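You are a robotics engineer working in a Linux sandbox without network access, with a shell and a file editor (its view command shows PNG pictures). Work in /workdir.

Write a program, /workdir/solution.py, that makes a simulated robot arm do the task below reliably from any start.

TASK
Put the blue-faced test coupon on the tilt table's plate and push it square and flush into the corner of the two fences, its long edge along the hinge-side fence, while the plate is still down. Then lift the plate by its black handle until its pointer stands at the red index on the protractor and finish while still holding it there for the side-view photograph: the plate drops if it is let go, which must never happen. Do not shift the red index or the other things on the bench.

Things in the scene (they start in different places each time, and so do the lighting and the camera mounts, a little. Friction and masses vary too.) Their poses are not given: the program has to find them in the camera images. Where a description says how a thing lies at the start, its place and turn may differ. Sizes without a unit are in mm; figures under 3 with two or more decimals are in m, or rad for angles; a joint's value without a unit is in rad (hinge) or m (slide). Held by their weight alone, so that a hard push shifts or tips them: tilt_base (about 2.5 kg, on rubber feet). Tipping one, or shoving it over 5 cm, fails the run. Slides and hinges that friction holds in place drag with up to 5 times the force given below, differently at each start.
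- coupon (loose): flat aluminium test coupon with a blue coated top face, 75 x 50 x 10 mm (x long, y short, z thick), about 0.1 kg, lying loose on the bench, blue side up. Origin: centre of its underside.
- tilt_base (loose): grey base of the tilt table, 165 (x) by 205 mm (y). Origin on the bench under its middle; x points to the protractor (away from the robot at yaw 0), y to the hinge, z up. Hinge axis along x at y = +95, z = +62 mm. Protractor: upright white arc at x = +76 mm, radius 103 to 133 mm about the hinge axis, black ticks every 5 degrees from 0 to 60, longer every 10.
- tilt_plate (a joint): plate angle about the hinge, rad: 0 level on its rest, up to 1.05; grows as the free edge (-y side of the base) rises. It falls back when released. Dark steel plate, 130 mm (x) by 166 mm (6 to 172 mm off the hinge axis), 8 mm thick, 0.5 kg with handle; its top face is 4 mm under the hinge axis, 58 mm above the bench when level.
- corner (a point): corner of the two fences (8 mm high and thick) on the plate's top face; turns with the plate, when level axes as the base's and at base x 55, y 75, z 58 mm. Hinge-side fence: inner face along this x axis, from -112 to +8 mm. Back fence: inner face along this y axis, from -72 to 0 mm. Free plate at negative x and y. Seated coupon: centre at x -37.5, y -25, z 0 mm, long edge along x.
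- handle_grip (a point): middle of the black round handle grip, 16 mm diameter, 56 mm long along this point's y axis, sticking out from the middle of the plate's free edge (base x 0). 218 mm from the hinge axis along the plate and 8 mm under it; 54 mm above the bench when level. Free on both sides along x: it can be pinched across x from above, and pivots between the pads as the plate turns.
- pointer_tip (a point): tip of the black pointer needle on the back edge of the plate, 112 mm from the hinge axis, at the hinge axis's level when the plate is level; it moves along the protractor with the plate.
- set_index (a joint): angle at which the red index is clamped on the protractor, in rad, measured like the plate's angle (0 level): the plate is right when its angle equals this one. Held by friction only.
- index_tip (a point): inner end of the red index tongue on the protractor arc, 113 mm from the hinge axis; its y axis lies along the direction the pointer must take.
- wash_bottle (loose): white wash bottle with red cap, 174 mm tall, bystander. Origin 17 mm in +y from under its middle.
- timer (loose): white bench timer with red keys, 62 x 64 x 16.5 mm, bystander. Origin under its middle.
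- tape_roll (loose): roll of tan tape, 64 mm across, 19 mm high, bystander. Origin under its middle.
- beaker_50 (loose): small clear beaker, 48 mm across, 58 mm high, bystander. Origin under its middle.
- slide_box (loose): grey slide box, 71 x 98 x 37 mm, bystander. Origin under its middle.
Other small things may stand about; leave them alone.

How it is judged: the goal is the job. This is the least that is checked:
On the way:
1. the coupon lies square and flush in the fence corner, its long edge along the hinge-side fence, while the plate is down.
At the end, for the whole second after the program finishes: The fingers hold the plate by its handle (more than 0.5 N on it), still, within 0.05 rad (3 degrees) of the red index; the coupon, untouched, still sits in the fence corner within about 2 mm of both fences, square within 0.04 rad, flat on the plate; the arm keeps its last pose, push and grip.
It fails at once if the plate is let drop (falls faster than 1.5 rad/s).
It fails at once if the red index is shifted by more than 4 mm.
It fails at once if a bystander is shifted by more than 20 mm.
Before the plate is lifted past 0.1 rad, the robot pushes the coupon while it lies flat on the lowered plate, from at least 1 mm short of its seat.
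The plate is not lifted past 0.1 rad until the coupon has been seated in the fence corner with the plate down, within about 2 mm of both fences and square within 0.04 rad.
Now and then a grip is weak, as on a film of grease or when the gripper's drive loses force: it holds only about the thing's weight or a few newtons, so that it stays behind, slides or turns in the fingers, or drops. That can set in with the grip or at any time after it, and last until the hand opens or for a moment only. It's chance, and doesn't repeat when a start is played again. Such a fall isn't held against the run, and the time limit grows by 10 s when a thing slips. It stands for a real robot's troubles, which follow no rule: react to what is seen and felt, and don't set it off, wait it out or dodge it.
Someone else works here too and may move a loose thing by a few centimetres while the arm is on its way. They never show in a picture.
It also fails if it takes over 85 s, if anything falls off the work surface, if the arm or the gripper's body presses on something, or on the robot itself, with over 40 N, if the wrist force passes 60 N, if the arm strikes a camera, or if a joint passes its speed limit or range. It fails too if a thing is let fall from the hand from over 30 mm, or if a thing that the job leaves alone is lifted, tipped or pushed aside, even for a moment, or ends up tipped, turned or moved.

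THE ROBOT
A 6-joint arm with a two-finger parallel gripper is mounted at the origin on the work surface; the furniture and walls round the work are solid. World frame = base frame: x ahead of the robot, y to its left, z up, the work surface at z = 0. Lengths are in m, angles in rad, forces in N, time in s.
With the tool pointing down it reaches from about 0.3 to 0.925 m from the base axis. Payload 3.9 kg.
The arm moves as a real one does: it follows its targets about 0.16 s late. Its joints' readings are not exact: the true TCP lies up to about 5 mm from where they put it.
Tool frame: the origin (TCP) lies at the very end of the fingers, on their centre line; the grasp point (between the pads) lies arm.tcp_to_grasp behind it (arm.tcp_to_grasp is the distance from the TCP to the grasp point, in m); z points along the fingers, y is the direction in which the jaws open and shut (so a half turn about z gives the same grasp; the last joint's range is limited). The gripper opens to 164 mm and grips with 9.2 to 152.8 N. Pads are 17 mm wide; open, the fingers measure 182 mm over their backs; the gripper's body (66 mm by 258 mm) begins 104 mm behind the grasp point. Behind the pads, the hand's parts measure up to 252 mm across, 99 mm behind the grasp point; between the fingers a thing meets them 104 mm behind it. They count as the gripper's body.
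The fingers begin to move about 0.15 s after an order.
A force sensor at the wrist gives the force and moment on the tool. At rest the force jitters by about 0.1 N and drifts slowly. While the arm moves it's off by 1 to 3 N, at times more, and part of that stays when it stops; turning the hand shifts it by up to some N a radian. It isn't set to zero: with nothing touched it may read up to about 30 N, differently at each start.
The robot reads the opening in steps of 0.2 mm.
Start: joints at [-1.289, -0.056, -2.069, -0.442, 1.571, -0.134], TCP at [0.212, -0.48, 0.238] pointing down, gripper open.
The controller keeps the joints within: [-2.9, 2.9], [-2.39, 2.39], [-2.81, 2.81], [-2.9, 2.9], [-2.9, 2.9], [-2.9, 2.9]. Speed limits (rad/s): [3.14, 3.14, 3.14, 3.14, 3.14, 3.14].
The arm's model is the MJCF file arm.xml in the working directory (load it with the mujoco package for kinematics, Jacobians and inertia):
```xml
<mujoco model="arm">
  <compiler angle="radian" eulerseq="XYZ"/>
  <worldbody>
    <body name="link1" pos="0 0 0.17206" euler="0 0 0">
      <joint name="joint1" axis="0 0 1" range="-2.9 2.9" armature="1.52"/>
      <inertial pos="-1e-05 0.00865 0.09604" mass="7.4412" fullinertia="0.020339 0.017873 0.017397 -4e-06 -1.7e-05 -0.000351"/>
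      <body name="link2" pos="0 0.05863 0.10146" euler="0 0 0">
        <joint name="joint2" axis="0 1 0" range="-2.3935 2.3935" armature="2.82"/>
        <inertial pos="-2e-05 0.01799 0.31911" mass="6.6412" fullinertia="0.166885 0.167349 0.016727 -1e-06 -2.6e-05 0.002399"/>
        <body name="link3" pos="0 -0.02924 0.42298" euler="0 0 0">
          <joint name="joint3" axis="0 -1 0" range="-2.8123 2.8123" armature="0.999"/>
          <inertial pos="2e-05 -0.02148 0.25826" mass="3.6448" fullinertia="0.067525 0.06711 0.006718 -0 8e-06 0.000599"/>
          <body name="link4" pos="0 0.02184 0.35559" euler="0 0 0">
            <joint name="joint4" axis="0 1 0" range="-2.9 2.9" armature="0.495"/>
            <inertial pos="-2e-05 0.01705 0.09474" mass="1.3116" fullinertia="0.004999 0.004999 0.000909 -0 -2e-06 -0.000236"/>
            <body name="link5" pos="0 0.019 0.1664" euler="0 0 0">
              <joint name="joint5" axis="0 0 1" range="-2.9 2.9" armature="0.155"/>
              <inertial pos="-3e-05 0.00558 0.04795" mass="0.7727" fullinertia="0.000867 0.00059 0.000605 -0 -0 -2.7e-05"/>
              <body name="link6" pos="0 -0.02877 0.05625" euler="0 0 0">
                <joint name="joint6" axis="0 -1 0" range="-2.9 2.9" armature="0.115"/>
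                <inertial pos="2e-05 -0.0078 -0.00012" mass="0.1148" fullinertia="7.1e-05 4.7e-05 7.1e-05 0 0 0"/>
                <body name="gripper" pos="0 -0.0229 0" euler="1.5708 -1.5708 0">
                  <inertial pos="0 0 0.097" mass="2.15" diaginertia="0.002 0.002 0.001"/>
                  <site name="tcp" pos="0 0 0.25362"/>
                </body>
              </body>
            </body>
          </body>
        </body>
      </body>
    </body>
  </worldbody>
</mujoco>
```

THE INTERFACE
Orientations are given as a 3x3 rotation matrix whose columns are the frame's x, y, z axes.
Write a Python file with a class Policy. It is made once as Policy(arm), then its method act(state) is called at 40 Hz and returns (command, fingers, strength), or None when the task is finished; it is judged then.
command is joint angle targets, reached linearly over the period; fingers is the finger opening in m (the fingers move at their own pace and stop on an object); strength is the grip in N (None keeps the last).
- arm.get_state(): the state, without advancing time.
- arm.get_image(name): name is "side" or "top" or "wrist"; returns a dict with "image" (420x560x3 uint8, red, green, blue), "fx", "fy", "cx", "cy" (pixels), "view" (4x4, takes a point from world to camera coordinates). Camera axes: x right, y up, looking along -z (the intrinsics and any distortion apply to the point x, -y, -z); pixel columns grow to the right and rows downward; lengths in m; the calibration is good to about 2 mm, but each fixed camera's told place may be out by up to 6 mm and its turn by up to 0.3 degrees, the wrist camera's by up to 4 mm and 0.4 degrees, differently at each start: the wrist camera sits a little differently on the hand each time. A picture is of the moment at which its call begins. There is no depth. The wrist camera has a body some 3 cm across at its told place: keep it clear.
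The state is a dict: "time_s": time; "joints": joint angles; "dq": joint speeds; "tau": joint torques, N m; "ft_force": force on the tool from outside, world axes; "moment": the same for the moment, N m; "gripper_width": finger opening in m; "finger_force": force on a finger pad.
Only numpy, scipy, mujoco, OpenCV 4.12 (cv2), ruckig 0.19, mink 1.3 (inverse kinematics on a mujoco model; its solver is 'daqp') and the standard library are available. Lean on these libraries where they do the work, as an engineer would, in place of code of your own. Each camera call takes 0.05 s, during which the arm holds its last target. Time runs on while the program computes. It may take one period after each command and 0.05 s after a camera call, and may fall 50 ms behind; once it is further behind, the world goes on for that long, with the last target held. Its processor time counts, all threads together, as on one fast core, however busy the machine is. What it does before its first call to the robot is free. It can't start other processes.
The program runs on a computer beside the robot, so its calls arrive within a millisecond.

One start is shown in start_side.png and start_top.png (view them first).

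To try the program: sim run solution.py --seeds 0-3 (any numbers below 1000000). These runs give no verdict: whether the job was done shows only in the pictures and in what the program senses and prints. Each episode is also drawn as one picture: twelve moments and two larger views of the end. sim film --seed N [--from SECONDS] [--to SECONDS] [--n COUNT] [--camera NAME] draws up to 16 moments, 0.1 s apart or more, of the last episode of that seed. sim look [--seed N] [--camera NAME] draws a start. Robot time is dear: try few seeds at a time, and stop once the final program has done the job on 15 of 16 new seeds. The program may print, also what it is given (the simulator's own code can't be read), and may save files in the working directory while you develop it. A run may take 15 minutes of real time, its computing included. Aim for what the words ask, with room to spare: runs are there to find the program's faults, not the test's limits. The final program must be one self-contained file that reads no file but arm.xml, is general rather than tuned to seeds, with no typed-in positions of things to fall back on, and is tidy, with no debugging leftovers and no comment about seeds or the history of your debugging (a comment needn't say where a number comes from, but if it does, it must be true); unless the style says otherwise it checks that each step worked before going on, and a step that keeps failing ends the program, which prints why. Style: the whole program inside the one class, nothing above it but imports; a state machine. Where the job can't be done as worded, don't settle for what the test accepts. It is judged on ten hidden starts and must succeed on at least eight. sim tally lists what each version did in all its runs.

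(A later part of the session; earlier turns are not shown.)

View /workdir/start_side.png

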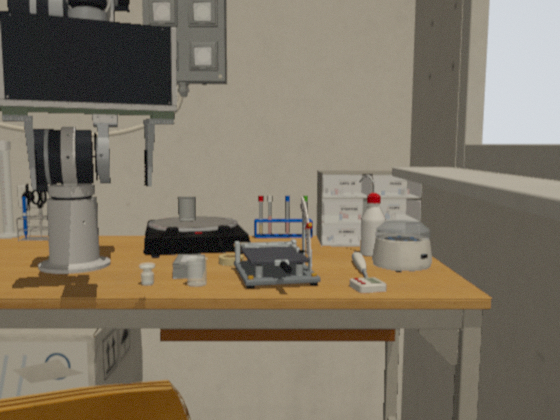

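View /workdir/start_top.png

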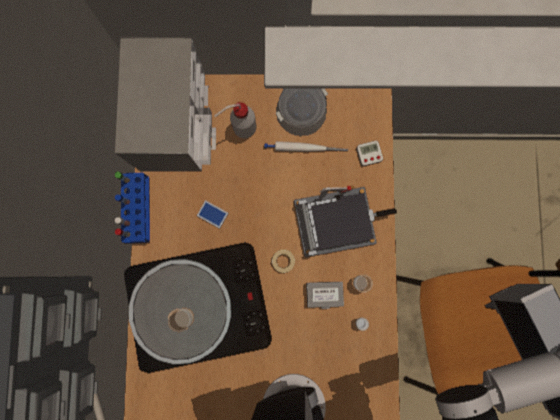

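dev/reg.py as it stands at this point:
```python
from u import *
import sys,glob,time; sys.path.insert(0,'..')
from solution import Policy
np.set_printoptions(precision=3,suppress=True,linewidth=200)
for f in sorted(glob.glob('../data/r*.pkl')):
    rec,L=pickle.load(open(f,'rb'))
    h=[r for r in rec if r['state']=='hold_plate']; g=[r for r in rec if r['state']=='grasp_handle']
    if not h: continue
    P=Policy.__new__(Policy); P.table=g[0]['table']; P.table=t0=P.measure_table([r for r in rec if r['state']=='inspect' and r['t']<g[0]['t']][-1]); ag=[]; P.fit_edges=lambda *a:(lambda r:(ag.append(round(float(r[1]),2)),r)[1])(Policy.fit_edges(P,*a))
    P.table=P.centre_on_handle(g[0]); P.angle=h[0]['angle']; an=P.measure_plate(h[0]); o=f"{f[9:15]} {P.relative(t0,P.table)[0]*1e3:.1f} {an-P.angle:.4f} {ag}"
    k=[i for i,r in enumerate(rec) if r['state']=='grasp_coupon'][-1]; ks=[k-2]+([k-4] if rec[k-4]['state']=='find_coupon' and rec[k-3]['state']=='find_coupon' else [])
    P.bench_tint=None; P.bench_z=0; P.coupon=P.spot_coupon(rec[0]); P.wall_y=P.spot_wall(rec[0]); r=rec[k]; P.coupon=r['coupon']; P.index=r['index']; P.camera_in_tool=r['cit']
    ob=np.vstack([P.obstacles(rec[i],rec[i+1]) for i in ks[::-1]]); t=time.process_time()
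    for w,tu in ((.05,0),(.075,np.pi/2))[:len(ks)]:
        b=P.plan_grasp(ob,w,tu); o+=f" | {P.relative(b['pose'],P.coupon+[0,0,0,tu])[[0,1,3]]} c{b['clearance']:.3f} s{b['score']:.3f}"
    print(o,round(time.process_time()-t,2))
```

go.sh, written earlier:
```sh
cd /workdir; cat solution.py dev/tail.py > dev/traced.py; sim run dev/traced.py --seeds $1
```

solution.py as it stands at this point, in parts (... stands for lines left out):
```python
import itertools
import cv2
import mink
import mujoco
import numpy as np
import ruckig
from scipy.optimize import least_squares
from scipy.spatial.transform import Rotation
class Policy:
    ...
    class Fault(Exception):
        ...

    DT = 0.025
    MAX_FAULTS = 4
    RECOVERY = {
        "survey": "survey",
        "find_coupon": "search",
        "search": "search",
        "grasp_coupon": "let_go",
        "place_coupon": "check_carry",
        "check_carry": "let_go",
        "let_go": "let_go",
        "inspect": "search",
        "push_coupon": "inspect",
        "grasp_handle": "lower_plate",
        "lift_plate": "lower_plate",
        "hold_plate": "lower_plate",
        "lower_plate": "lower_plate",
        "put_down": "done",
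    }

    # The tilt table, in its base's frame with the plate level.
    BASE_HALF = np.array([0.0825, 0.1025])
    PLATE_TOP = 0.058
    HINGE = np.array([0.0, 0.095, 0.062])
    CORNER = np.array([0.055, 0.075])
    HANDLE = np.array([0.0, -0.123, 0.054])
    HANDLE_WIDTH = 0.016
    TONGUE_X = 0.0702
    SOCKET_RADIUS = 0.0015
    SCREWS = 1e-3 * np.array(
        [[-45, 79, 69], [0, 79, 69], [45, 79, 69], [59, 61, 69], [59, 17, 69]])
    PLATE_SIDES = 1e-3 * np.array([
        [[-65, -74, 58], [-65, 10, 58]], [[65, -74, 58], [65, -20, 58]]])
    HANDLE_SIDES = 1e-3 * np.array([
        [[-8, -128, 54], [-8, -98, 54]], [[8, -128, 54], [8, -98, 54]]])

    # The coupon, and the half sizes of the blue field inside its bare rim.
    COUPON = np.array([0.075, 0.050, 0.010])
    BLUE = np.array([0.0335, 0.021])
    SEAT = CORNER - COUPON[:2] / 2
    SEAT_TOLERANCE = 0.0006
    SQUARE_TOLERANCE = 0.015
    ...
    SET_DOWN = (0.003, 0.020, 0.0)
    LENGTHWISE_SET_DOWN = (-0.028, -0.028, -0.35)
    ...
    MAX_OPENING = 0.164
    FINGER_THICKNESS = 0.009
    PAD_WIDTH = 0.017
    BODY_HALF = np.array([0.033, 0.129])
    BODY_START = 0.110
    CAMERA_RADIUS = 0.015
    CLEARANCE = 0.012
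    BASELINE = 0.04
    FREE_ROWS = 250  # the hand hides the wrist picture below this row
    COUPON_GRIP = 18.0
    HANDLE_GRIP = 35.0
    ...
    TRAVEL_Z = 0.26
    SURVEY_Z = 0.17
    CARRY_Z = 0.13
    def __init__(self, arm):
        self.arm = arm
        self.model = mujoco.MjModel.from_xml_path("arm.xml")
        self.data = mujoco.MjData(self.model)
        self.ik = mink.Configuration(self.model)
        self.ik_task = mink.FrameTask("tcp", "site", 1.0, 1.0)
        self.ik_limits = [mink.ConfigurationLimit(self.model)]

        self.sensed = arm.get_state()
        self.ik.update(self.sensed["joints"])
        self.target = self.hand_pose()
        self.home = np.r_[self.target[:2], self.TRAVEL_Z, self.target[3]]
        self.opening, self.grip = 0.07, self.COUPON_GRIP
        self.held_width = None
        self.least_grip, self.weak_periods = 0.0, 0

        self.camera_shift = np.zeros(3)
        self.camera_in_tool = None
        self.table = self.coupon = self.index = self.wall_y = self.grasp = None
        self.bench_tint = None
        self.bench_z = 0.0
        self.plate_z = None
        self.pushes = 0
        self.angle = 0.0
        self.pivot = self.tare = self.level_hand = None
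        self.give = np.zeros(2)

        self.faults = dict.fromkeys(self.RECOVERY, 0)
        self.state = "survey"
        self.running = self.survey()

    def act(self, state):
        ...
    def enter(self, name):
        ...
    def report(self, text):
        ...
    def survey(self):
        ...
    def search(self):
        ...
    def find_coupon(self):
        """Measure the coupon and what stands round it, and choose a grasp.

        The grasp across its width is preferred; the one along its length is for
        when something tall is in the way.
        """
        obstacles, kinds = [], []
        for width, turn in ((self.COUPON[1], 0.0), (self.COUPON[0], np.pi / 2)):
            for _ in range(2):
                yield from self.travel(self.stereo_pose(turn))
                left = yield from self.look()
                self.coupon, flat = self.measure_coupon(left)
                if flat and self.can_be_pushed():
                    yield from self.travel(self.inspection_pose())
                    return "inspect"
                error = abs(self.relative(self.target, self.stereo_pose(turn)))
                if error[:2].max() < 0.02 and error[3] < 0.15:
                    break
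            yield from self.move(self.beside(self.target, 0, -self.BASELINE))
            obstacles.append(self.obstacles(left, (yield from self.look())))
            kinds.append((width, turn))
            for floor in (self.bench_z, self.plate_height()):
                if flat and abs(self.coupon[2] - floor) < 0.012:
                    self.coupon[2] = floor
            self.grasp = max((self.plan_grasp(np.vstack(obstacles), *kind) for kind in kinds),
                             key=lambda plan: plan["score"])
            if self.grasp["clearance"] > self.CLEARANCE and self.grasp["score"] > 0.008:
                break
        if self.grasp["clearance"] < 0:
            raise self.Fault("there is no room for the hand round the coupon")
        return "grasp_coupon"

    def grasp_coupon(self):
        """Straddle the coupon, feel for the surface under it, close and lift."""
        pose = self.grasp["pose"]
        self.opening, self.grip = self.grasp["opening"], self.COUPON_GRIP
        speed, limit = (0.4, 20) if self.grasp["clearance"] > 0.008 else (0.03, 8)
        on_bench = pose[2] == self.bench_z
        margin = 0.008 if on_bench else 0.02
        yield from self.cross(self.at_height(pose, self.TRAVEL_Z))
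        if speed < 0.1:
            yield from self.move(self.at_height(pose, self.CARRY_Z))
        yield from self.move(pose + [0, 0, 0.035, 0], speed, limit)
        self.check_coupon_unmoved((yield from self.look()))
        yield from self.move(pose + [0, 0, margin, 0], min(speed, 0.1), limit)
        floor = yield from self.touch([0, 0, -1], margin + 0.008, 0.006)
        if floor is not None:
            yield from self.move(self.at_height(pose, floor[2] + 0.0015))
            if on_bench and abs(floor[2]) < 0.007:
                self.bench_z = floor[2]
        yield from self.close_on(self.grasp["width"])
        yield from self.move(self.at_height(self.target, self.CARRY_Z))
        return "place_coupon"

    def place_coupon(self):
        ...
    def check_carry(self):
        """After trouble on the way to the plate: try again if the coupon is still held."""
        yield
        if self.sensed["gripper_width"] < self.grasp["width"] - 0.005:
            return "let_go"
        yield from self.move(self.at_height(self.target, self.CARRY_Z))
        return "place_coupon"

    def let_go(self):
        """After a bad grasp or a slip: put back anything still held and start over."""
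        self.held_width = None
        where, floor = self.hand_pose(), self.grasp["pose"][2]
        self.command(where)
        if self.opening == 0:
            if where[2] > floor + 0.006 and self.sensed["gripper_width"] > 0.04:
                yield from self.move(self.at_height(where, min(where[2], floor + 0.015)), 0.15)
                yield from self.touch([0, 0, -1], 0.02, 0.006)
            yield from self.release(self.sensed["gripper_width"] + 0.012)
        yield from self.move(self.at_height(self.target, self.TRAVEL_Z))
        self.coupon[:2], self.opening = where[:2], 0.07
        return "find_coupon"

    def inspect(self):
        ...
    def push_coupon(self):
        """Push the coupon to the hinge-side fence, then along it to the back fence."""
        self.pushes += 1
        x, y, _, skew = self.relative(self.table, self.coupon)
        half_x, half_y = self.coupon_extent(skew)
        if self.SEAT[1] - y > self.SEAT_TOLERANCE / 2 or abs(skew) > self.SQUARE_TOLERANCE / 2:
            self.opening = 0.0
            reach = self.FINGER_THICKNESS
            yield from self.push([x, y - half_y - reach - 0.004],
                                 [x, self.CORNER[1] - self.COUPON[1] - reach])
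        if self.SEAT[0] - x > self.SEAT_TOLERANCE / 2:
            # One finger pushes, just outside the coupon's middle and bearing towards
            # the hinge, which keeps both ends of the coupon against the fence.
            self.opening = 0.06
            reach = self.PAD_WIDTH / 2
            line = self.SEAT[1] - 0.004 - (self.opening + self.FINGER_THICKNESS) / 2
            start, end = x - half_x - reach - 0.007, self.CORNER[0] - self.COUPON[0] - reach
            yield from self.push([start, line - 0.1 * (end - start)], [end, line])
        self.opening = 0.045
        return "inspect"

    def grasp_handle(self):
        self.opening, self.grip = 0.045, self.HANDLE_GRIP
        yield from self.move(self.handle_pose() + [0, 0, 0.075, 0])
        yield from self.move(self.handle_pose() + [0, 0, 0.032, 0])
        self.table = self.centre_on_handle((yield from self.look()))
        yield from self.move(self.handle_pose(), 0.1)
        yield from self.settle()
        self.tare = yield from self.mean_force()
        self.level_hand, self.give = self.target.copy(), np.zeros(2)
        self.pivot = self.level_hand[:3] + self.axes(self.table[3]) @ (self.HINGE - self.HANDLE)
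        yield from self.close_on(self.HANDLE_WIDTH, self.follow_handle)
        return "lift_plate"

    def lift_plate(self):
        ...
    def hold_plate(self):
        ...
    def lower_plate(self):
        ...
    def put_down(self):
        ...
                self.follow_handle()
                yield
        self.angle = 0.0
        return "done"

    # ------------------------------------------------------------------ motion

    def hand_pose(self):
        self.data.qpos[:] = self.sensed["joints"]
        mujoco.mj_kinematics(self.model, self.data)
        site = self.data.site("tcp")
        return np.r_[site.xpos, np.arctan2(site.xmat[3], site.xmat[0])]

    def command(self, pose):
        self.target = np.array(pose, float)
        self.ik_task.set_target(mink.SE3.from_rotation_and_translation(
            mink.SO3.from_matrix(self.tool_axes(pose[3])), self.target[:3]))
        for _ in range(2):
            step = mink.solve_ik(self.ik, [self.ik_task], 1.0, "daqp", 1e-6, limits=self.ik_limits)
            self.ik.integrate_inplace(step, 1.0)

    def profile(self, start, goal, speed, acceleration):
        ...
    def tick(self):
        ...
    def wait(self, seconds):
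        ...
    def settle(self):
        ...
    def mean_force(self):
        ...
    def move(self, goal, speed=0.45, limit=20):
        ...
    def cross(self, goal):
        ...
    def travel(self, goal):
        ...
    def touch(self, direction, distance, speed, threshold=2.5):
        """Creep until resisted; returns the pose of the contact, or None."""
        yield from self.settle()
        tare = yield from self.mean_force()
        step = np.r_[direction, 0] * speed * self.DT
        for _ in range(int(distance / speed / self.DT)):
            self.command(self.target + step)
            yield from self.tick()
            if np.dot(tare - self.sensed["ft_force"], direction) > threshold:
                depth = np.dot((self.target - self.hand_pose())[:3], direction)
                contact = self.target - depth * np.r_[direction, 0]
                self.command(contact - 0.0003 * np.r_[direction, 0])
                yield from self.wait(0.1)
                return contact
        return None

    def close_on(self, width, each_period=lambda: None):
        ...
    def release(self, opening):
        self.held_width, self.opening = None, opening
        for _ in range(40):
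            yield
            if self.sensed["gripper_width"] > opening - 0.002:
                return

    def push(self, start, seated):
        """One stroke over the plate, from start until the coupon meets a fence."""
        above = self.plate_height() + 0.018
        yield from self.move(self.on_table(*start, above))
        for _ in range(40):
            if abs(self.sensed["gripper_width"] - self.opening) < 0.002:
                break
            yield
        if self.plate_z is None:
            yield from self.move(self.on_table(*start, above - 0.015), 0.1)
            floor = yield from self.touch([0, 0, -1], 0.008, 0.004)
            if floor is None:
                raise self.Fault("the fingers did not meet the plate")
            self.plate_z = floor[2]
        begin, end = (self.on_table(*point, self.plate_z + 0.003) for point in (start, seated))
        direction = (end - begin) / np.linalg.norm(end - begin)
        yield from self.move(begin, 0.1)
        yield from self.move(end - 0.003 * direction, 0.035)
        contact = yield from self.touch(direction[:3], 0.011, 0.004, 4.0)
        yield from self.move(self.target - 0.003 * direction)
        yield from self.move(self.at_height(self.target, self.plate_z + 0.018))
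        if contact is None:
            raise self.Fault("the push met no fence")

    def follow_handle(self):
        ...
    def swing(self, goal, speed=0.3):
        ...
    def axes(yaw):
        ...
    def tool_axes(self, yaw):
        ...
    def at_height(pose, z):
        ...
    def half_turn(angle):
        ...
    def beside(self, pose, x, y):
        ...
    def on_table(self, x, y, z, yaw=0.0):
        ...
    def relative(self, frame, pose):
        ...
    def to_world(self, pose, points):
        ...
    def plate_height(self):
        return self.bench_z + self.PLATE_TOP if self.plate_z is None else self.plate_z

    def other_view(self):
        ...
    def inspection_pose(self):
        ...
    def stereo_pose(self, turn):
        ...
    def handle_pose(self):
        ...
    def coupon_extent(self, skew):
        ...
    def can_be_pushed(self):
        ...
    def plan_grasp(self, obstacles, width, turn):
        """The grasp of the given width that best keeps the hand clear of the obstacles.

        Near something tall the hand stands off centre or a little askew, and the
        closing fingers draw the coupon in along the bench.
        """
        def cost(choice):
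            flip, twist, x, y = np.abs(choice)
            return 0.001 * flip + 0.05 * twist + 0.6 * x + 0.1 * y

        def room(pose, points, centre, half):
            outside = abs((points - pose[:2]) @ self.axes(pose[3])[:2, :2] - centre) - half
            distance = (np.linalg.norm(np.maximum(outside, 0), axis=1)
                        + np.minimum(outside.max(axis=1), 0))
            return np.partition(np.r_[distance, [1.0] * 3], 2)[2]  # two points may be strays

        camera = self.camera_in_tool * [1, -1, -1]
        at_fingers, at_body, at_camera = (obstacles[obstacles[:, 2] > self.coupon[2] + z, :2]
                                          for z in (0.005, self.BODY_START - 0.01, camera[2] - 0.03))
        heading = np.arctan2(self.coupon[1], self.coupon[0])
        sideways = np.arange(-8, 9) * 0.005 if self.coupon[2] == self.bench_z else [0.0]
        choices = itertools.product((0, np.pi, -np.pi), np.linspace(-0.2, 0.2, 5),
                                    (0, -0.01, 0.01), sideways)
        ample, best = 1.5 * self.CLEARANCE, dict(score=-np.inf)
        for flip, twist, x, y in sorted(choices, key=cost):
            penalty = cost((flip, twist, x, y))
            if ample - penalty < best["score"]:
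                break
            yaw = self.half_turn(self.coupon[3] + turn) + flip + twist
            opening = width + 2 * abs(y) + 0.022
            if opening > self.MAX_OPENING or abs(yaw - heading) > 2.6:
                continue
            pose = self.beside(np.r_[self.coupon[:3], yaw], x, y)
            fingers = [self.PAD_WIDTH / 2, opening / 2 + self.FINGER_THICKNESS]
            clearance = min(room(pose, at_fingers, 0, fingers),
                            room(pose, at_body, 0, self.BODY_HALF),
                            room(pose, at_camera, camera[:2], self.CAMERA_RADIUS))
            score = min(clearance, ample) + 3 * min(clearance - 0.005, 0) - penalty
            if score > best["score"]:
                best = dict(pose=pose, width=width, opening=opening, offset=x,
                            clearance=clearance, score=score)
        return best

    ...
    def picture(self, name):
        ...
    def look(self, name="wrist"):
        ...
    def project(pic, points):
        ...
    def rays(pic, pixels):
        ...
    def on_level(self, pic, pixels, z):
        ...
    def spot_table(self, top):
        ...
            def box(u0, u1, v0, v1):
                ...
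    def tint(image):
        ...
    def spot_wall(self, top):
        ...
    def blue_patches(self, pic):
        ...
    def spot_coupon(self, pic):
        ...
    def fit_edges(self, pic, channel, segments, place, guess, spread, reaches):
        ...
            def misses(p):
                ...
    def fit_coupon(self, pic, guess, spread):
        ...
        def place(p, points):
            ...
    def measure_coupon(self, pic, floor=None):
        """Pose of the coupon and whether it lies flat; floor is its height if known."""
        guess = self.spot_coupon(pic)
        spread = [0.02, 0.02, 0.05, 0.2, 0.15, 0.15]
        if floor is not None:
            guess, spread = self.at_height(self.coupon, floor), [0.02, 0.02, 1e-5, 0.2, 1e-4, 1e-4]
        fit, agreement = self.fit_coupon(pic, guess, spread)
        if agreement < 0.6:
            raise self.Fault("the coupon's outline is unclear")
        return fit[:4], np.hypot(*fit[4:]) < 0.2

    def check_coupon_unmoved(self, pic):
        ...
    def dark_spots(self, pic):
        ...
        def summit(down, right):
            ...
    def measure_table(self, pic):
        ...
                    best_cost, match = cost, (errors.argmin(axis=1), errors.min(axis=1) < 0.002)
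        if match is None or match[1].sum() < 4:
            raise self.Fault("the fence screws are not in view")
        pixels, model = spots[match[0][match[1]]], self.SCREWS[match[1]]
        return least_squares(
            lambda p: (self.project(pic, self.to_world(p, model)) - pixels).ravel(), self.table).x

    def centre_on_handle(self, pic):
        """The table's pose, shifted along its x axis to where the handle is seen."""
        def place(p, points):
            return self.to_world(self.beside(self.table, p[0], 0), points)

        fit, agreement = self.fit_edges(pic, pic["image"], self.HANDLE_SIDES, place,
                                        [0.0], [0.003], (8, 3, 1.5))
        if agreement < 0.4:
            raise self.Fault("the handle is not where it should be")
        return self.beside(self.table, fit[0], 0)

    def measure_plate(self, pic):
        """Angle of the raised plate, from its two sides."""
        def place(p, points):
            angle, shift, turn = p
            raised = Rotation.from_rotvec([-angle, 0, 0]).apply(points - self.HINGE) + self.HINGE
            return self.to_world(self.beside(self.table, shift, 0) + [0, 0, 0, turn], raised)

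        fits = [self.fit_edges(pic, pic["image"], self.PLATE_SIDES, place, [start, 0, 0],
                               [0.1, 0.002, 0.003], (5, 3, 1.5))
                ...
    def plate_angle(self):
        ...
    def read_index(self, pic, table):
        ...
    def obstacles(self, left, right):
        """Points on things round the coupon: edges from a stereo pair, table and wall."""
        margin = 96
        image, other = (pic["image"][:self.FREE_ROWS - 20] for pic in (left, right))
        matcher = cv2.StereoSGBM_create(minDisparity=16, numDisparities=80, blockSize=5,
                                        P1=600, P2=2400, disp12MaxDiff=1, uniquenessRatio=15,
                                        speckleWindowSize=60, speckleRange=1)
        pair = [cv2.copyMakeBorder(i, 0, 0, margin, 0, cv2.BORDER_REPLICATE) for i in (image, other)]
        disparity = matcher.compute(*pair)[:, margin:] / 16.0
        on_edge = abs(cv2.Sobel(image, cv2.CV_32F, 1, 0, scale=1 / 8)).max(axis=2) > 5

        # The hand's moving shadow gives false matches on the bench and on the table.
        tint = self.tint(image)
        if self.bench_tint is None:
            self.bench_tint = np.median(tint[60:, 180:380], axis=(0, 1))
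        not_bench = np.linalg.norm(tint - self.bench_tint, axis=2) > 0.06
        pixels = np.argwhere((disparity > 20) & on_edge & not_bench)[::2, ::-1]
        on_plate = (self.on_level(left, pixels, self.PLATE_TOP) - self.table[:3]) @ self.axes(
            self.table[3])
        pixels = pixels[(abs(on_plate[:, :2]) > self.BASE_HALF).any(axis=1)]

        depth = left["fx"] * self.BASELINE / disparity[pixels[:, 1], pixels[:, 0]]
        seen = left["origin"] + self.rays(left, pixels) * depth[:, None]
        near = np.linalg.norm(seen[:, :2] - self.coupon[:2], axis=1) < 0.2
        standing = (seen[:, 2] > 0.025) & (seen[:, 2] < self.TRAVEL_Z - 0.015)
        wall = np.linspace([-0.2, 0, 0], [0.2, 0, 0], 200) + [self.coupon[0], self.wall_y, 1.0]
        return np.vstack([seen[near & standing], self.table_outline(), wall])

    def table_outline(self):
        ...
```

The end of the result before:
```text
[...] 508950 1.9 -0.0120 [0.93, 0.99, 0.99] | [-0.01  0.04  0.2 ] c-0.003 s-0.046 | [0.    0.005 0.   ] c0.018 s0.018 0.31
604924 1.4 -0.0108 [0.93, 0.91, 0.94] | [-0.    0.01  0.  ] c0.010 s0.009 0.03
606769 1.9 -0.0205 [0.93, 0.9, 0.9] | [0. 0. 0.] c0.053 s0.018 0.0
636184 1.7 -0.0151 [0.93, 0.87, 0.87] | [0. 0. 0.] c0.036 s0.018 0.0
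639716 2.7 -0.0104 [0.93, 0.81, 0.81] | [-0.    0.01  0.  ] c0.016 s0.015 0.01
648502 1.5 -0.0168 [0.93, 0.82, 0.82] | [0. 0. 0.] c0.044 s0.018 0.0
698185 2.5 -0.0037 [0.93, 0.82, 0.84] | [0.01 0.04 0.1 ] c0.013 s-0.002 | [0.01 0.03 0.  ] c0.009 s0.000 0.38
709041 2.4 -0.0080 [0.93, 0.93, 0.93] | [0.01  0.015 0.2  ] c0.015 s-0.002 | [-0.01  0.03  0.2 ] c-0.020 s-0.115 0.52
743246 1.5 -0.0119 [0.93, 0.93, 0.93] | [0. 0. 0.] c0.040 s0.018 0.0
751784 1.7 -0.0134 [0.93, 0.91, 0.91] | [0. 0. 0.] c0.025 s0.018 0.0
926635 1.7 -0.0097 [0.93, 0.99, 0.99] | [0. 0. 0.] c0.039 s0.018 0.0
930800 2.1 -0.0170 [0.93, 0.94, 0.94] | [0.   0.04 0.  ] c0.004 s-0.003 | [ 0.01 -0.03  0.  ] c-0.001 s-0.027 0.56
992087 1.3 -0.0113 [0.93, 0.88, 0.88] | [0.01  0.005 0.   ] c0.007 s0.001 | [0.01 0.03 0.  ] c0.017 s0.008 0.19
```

```bash
cd /workdir; cat > dev/ed6.py <<'E'
exec(open('dev/ed.py').read())
sub('hand_pose','''
    def hand_pose(self):
        """The measured pose, its yaw taken within half a turn of the target's."""
        self.data.qpos[:] = self.sensed["joints"]
        mujoco.mj_kinematics(self.model, self.data)
        site = self.data.site("tcp")
        yaw = np.unwrap([self.target[3], np.arctan2(site.xmat[3], site.xmat[0])])[1]
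        return np.r_[site.xpos, yaw]
''')
rep('''        self.target = self.hand_pose()
        self.home''','''        self.target = np.zeros(4)
        self.target = self.hand_pose()
        self.home''')
rep('''        where, floor = self.hand_pose(), self.grasp["pose"][2]
        self.command(where)
''','''        yield from self.settle()
        where, floor = self.target, self.grasp["pose"][2]
''')
rep('''        yield
        if self.sensed["gripper_width"] < self.grasp["width"] - 0.005:
            return "let_go"
''','''        self.held_width = None
        yield from self.settle()
        if self.sensed["gripper_width"] < self.grasp["width"] - 0.005:
            return "let_go"
        self.held_width = self.grasp["width"]
''')
rep("        self.plate_z = None\n","")
rep('''        return self.bench_z + self.PLATE_TOP if self.plate_z is None else self.plate_z''','''        return self.bench_z + self.PLATE_TOP''')
rep("        self.bench_z = 0.0\n","        self.bench_z = 0.0  # the hand's height reading when the fingertips touch the bench\n")
rep("margin = 0.008 if on_bench else 0.02","margin = 0.009 if on_bench else 0.02")
rep('''        if floor is not None:
            yield from self.move(self.at_height(pose, floor[2] + 0.0015))
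            if on_bench and abs(floor[2]) < 0.007:
                self.bench_z = floor[2]
''','''        if on_bench:
            if floor is None or abs(floor[2]) > 0.008:
                raise self.Fault("the fingers did not meet the bench")
            self.bench_z = floor[2]
        if floor is not None:
            yield from self.move(self.at_height(pose, floor[2] + 0.0015))
''')
sub('push','''
    def push(self, start, seated):
        """One stroke over the plate, from start until the coupon meets a fence."""
        begin, end = (self.on_table(*xy, self.plate_height() + 0.003) for xy in (start, seated))
        direction = (end - begin) / np.linalg.norm(end - begin)
        above = self.plate_height() + 0.018
        yield from self.move(self.at_height(begin, above))
        yield from self.wait_for_fingers()
        yield from self.move(begin, 0.04, limit=8)
        yield from self.move(end - 0.0035 * direction, 0.035, limit=8)
        contact = yield from self.touch(direction[:3], 0.011, 0.004, 4.0)
        yield from self.move(self.target - 0.003 * direction)
        yield from self.move(self.at_height(self.target, above))
        if contact is None:
            raise self.Fault("the push met no fence")
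''')
sub('release','''
    def wait_for_fingers(self):
        for _ in range(40):
            yield
            if abs(self.sensed["gripper_width"] - self.opening) < 0.002:
                return

    def release(self, opening):
        self.held_width, self.opening = None, min(opening, self.MAX_OPENING)
        yield from self.wait_for_fingers()
''')
rep('''        half_x, half_y = self.coupon_extent(skew)
''','')
rep('''            yield from self.push([x, y - half_y - reach - 0.004],
                                 [x, self.CORNER[1] - self.COUPON[1] - reach])''','''            edge = y - (self.COUPON[1] + self.PAD_WIDTH * abs(np.sin(skew))) / 2 / np.cos(skew)
            yield from self.push([x, edge - reach - 0.005],
                                 [x, self.CORNER[1] - self.COUPON[1] - reach])''')
rep('''            start, end = x - half_x - reach - 0.007, self.CORNER[0] - self.COUPON[0] - reach
''','''            wander = 0.25 * abs(skew) * (self.SEAT[1] - y)  # during the first stroke
            start = x - self.coupon_extent(skew)[0] - wander - reach - 0.007
            end = self.CORNER[0] - self.COUPON[0] - reach
''')
sub('centre_on_handle','''
    def centre_on_handle(self, pic):
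        """The table's pose, shifted to where the handle and the free edge are seen."""
        def shift(edges, axis, reach):
            fit, agreement = self.fit_edges(
                pic, pic["image"], edges,
                lambda p, points: self.to_world(self.table, points + p[0] * np.eye(3)[axis]),
                [0.0], [0.003], (reach, 3, 1.5))
            return fit[0] if agreement > 0.4 else None

        x, y = shift(self.HANDLE_SIDES, 0, 8), shift(self.FREE_EDGE, 1, 5)
        if x is None:
            raise self.Fault("the handle is not where it should be")
        return self.beside(self.table, x, y or 0.0)
''')
rep('''    HANDLE_SIDES = 1e-3''','''    FREE_EDGE = 1e-3 * np.array([
        [[-55, -77, 58], [-22, -77, 58]], [[22, -77, 58], [55, -77, 58]]])
    HANDLE_SIDES = 1e-3''')
rep('''        at_fingers, at_body, at_camera = (obstacles[obstacles[:, 2] > self.coupon[2] + z, :2]
                                          for z in (0.005, self.BODY_START - 0.01, camera[2] - 0.03))''','''        at_fingers, at_body, at_camera = (
            obstacles[obstacles[:, 2] > self.coupon[2] + z, :2]
            for z in (0.005, self.BODY_START - 0.01, camera[2] - 0.03))''')
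rep('''        pair = [cv2.copyMakeBorder(i, 0, 0, margin, 0, cv2.BORDER_REPLICATE) for i in (image, other)]''','''        pair = [cv2.copyMakeBorder(view, 0, 0, margin, 0, cv2.BORDER_REPLICATE)
                for view in (image, other)]''')
rep('''    def grasp_handle(self):
''','''    def grasp_handle(self):
        """Pinch the middle of the handle from above, the camera facing the hinge."""
''')
rep("    SOCKET_RADIUS = 0.0015\n","    SOCKET_RADIUS = 0.0015  # of the screws in the fences\n")
rep("    TONGUE_X = 0.0702\n","    TONGUE_X = 0.0702  # the plane in which the index's tongue slides\n")
open('solution.py','w').write(s)
E
python dev/ed6.py; cd dev; python reg.py | cut -c1-50
cat > inj.py <<'E'

_B2=Policy
class Policy(_B2):
    n1=n2=0
    def act(s,st):
        st=dict(st)
        if s.state=='lift_plate' and s.angle>.3 and s.n2<8: s.n2+=1; st['finger_force']=2.
        if s.state=='grasp_coupon' and s.held_width and s.target[2]>.03 and s.n1<6: s.n1+=1; st['finger_force']=1.
        return super().act(st)
E
cd ..; cat solution.py dev/tail.py dev/inj.py > dev/injected.py; sim run dev/injected.py --seeds 0; sh dev/go.sh 15; sh dev/go.sh 26
```

```text
046302 1.5 -0.0111 [0.93, 1.0, 0.88, 0.88] | [-0. 
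072597 1.9 -0.0063 [0.93, 0.47, 0.9, 0.9] | [0. 0.
131883 2.4 -0.0065 [0.93, 0.94, 0.9, 0.88] | [0.  
173758 2.2 -0.0092 [0.93, 0.97, 0.9, 0.88] | [ 0.0
320150 1.2 -0.0106 [0.93, 1.0, 0.94, 0.94] | [0.01
492930 2.4 -0.0134 [0.93, 1.0, 0.91, 0.9] | [0.   
508950 1.9 -0.0121 [0.93, 1.0, 0.99, 0.99] | [-0.0
604924 1.4 -0.0097 [0.93, 1.0, 0.94, 0.94] | [-0. 
606769 1.9 -0.0110 [0.93, 0.41, 0.87, 0.87] | [0. 
636184 1.7 -0.0121 [0.93, 1.0, 0.88, 0.88] | [0. 0
639716 2.7 -0.0113 [0.93, 0.97, 0.82, 0.81] | [-0.
648502 1.5 -0.0120 [0.93, 0.41, 0.85, 0.85] | [0. 
698185 2.5 -0.0082 [0.93, 0.94, 0.82, 0.82] | [0.0
709041 2.4 -0.0109 [0.93, 1.0, 0.9, 0.91] | [0.01 
743246 1.5 -0.0150 [0.93, 0.97, 0.94, 0.94] | [0. 
751784 1.7 -0.0131 [0.93, 0.53, 0.9, 0.9] | [0. 0.
926635 1.7 -0.0116 [0.93, 0.88, 0.99, 0.99] | [0. 
930800 2.1 -0.0166 [0.93, 1.0, 0.96, 0.96] | [0.  
992087 1.3 -0.0105 [0.93, 1.0, 0.88, 0.9] | [0.01 
seed 0: ran (75.41 s, 0.51 s of it while the program computed)
  peaks (forces smoothed over 0.04 s; joint_speed as a share of its limit): {'wrist_N': 19.24, 'joint_speed': 0.56}
  printed:
    tag 606769
      6.2 s  index at 33.9 deg
       grasp 3 0.05 [ 0.  0.  0. -0.] [0.508 0.185 0.    0.787] 0.05 1906 shift [ 0.0027 -0.0021  0.    ]
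       touch [ 0  0 -1] (0.0062, 0.0028)
     14.6 s  grasp_coupon: the grip has gone weak
       touch [ 0  0 -1] (0.0112, 0.0038)
       grasp 6 0.05 [0. 0. 0. 0.] [0.508 0.184 0.003 0.785] 0.056 1833 shift [ 0.0027 -0.0021  0.    ]
       touch [ 0  0 -1] (0.009, 0.0028)
       27.4 -> place_coupon
       touch [ 0  0 -1] (0.005, 0.0679)
     33.2 s  coupon 15.2 mm from the back fence, 30.9 mm from the hinge-side fence, -0.000 rad off square
       touch [0.2 1.  0. ] (0.0039, 0.0638)
       touch [ 1.  -0.2  0. ] (0.0033, 0.0638)
     42.8 s  coupon 0.0 mm from the back fence, -0.0 mm from the hinge-side fence, 0.001 rad off square
       fit grasp_handle [-0.0021] 0.34
       46.8 -> lift_plate
     48.1 s  lift_plate: the grip has gone weak
       48.1 -> lower_plate
     54.4 s  coupon -0.0 mm from the back fence, -0.1 mm from the hinge-side fence, -0.000 rad off square
       fit grasp_handle [-0.0022] 0.53
       58.5 -> lift_plate
     59.8 s  lift_plate: the grip has gone weak
       59.8 -> lower_plate
     66.1 s  coupon 0.0 mm from the back fence, -0.0 mm from the hinge-side fence, 0.002 rad off square
       fit grasp_handle [-0.0025] 0.66
       70.1 -> lift_plate
     74.1 s  holding the plate at 33.9 deg, index at 33.9 deg
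seed 0 drawn, picture: /workdir/pics/film_27_0.png
1 run
seed 15: ran (50.79 s, 1.19 s of it while the program computed)
  peaks (forces smoothed over 0.04 s; joint_speed as a share of its limit): {'wrist_N': 13.33, 'joint_speed': 0.59}
  printed:
    tag 173758
      6.1 s  index at 32.3 deg
       grasp 3 0.05 [ 0.01  0.04  0.   -0.2 ] [ 0.583  0.171  0.    -0.64 ] -0.014 3425 shift [0.0011 0.0023 0.    ]
       grasp 5 0.05 [ 0.01  0.04  0.   -0.2 ] [ 0.584  0.169  0.    -0.636] -0.021 6008 shift [0.0011 0.0023 0.    ]
       grasp 5 0.075 [0.    0.    0.    1.371] [ 0.616  0.195  0.    -2.207] 0.02 6008 shift [0.0011 0.0023 0.    ]
       touch [ 0  0 -1] (0.0059, 0.0031)
       20.4 -> place_coupon
       touch [ 0  0 -1] (0.0106, 0.0625)
     29.0 s  coupon 44.9 mm from the back fence, 76.6 mm from the hinge-side fence, -0.549 rad off square
       touch [0.2 1.  0. ] (0.0035, 0.0641)
       touch [ 1.  -0.1  0. ] (0.0033, 0.0641)
     41.6 s  coupon -0.0 mm from the back fence, -0.0 mm from the hinge-side fence, -0.000 rad off square
       45.6 -> lift_plate
     49.4 s  holding the plate at 32.3 deg, index at 32.3 deg
seed 15 drawn, picture: /workdir/pics/film_28_15.png
1 run
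seed 26: ran (46.2 s, 1.2 s of it while the program computed)
  peaks (forces smoothed over 0.04 s; joint_speed as a share of its limit): {'wrist_N': 14.59, 'joint_speed': 0.54}
  printed:
    tag 709041
      6.4 s  index at 34.2 deg
       grasp 3 0.05 [0.01  0.015 0.    0.2  ] [0.635 0.168 0.    0.6  ] 0.018 2673 shift [ 0.004  -0.0003  0.    ]
       grasp 5 0.05 [0.01 0.01 0.   0.2 ] [0.631 0.173 0.    0.603] 0.015 6927 shift [ 0.004  -0.0003  0.    ]
       grasp 5 0.075 [-0.01   0.03   0.    -1.471] [ 0.617  0.16   0.    -0.868] -0.022 6927 shift [ 0.004  -0.0003  0.    ]
       touch [ 0  0 -1] (0.006, 0.003)
       19.7 -> place_coupon
       touch [ 0  0 -1] (0.0108, 0.0622)
     26.8 s  coupon 14.5 mm from the back fence, 29.3 mm from the hinge-side fence, 0.204 rad off square
       touch [-0.1  1.   0. ] (0.0046, 0.064)
       touch [1.  0.2 0. ] (0.0032, 0.064)
     36.8 s  coupon 0.1 mm from the back fence, -0.0 mm from the hinge-side fence, -0.001 rad off square
       40.9 -> lift_plate
     44.9 s  holding the plate at 34.1 deg, index at 34.2 deg
seed 26 drawn, picture: /workdir/pics/film_29_26.png
1 run
```

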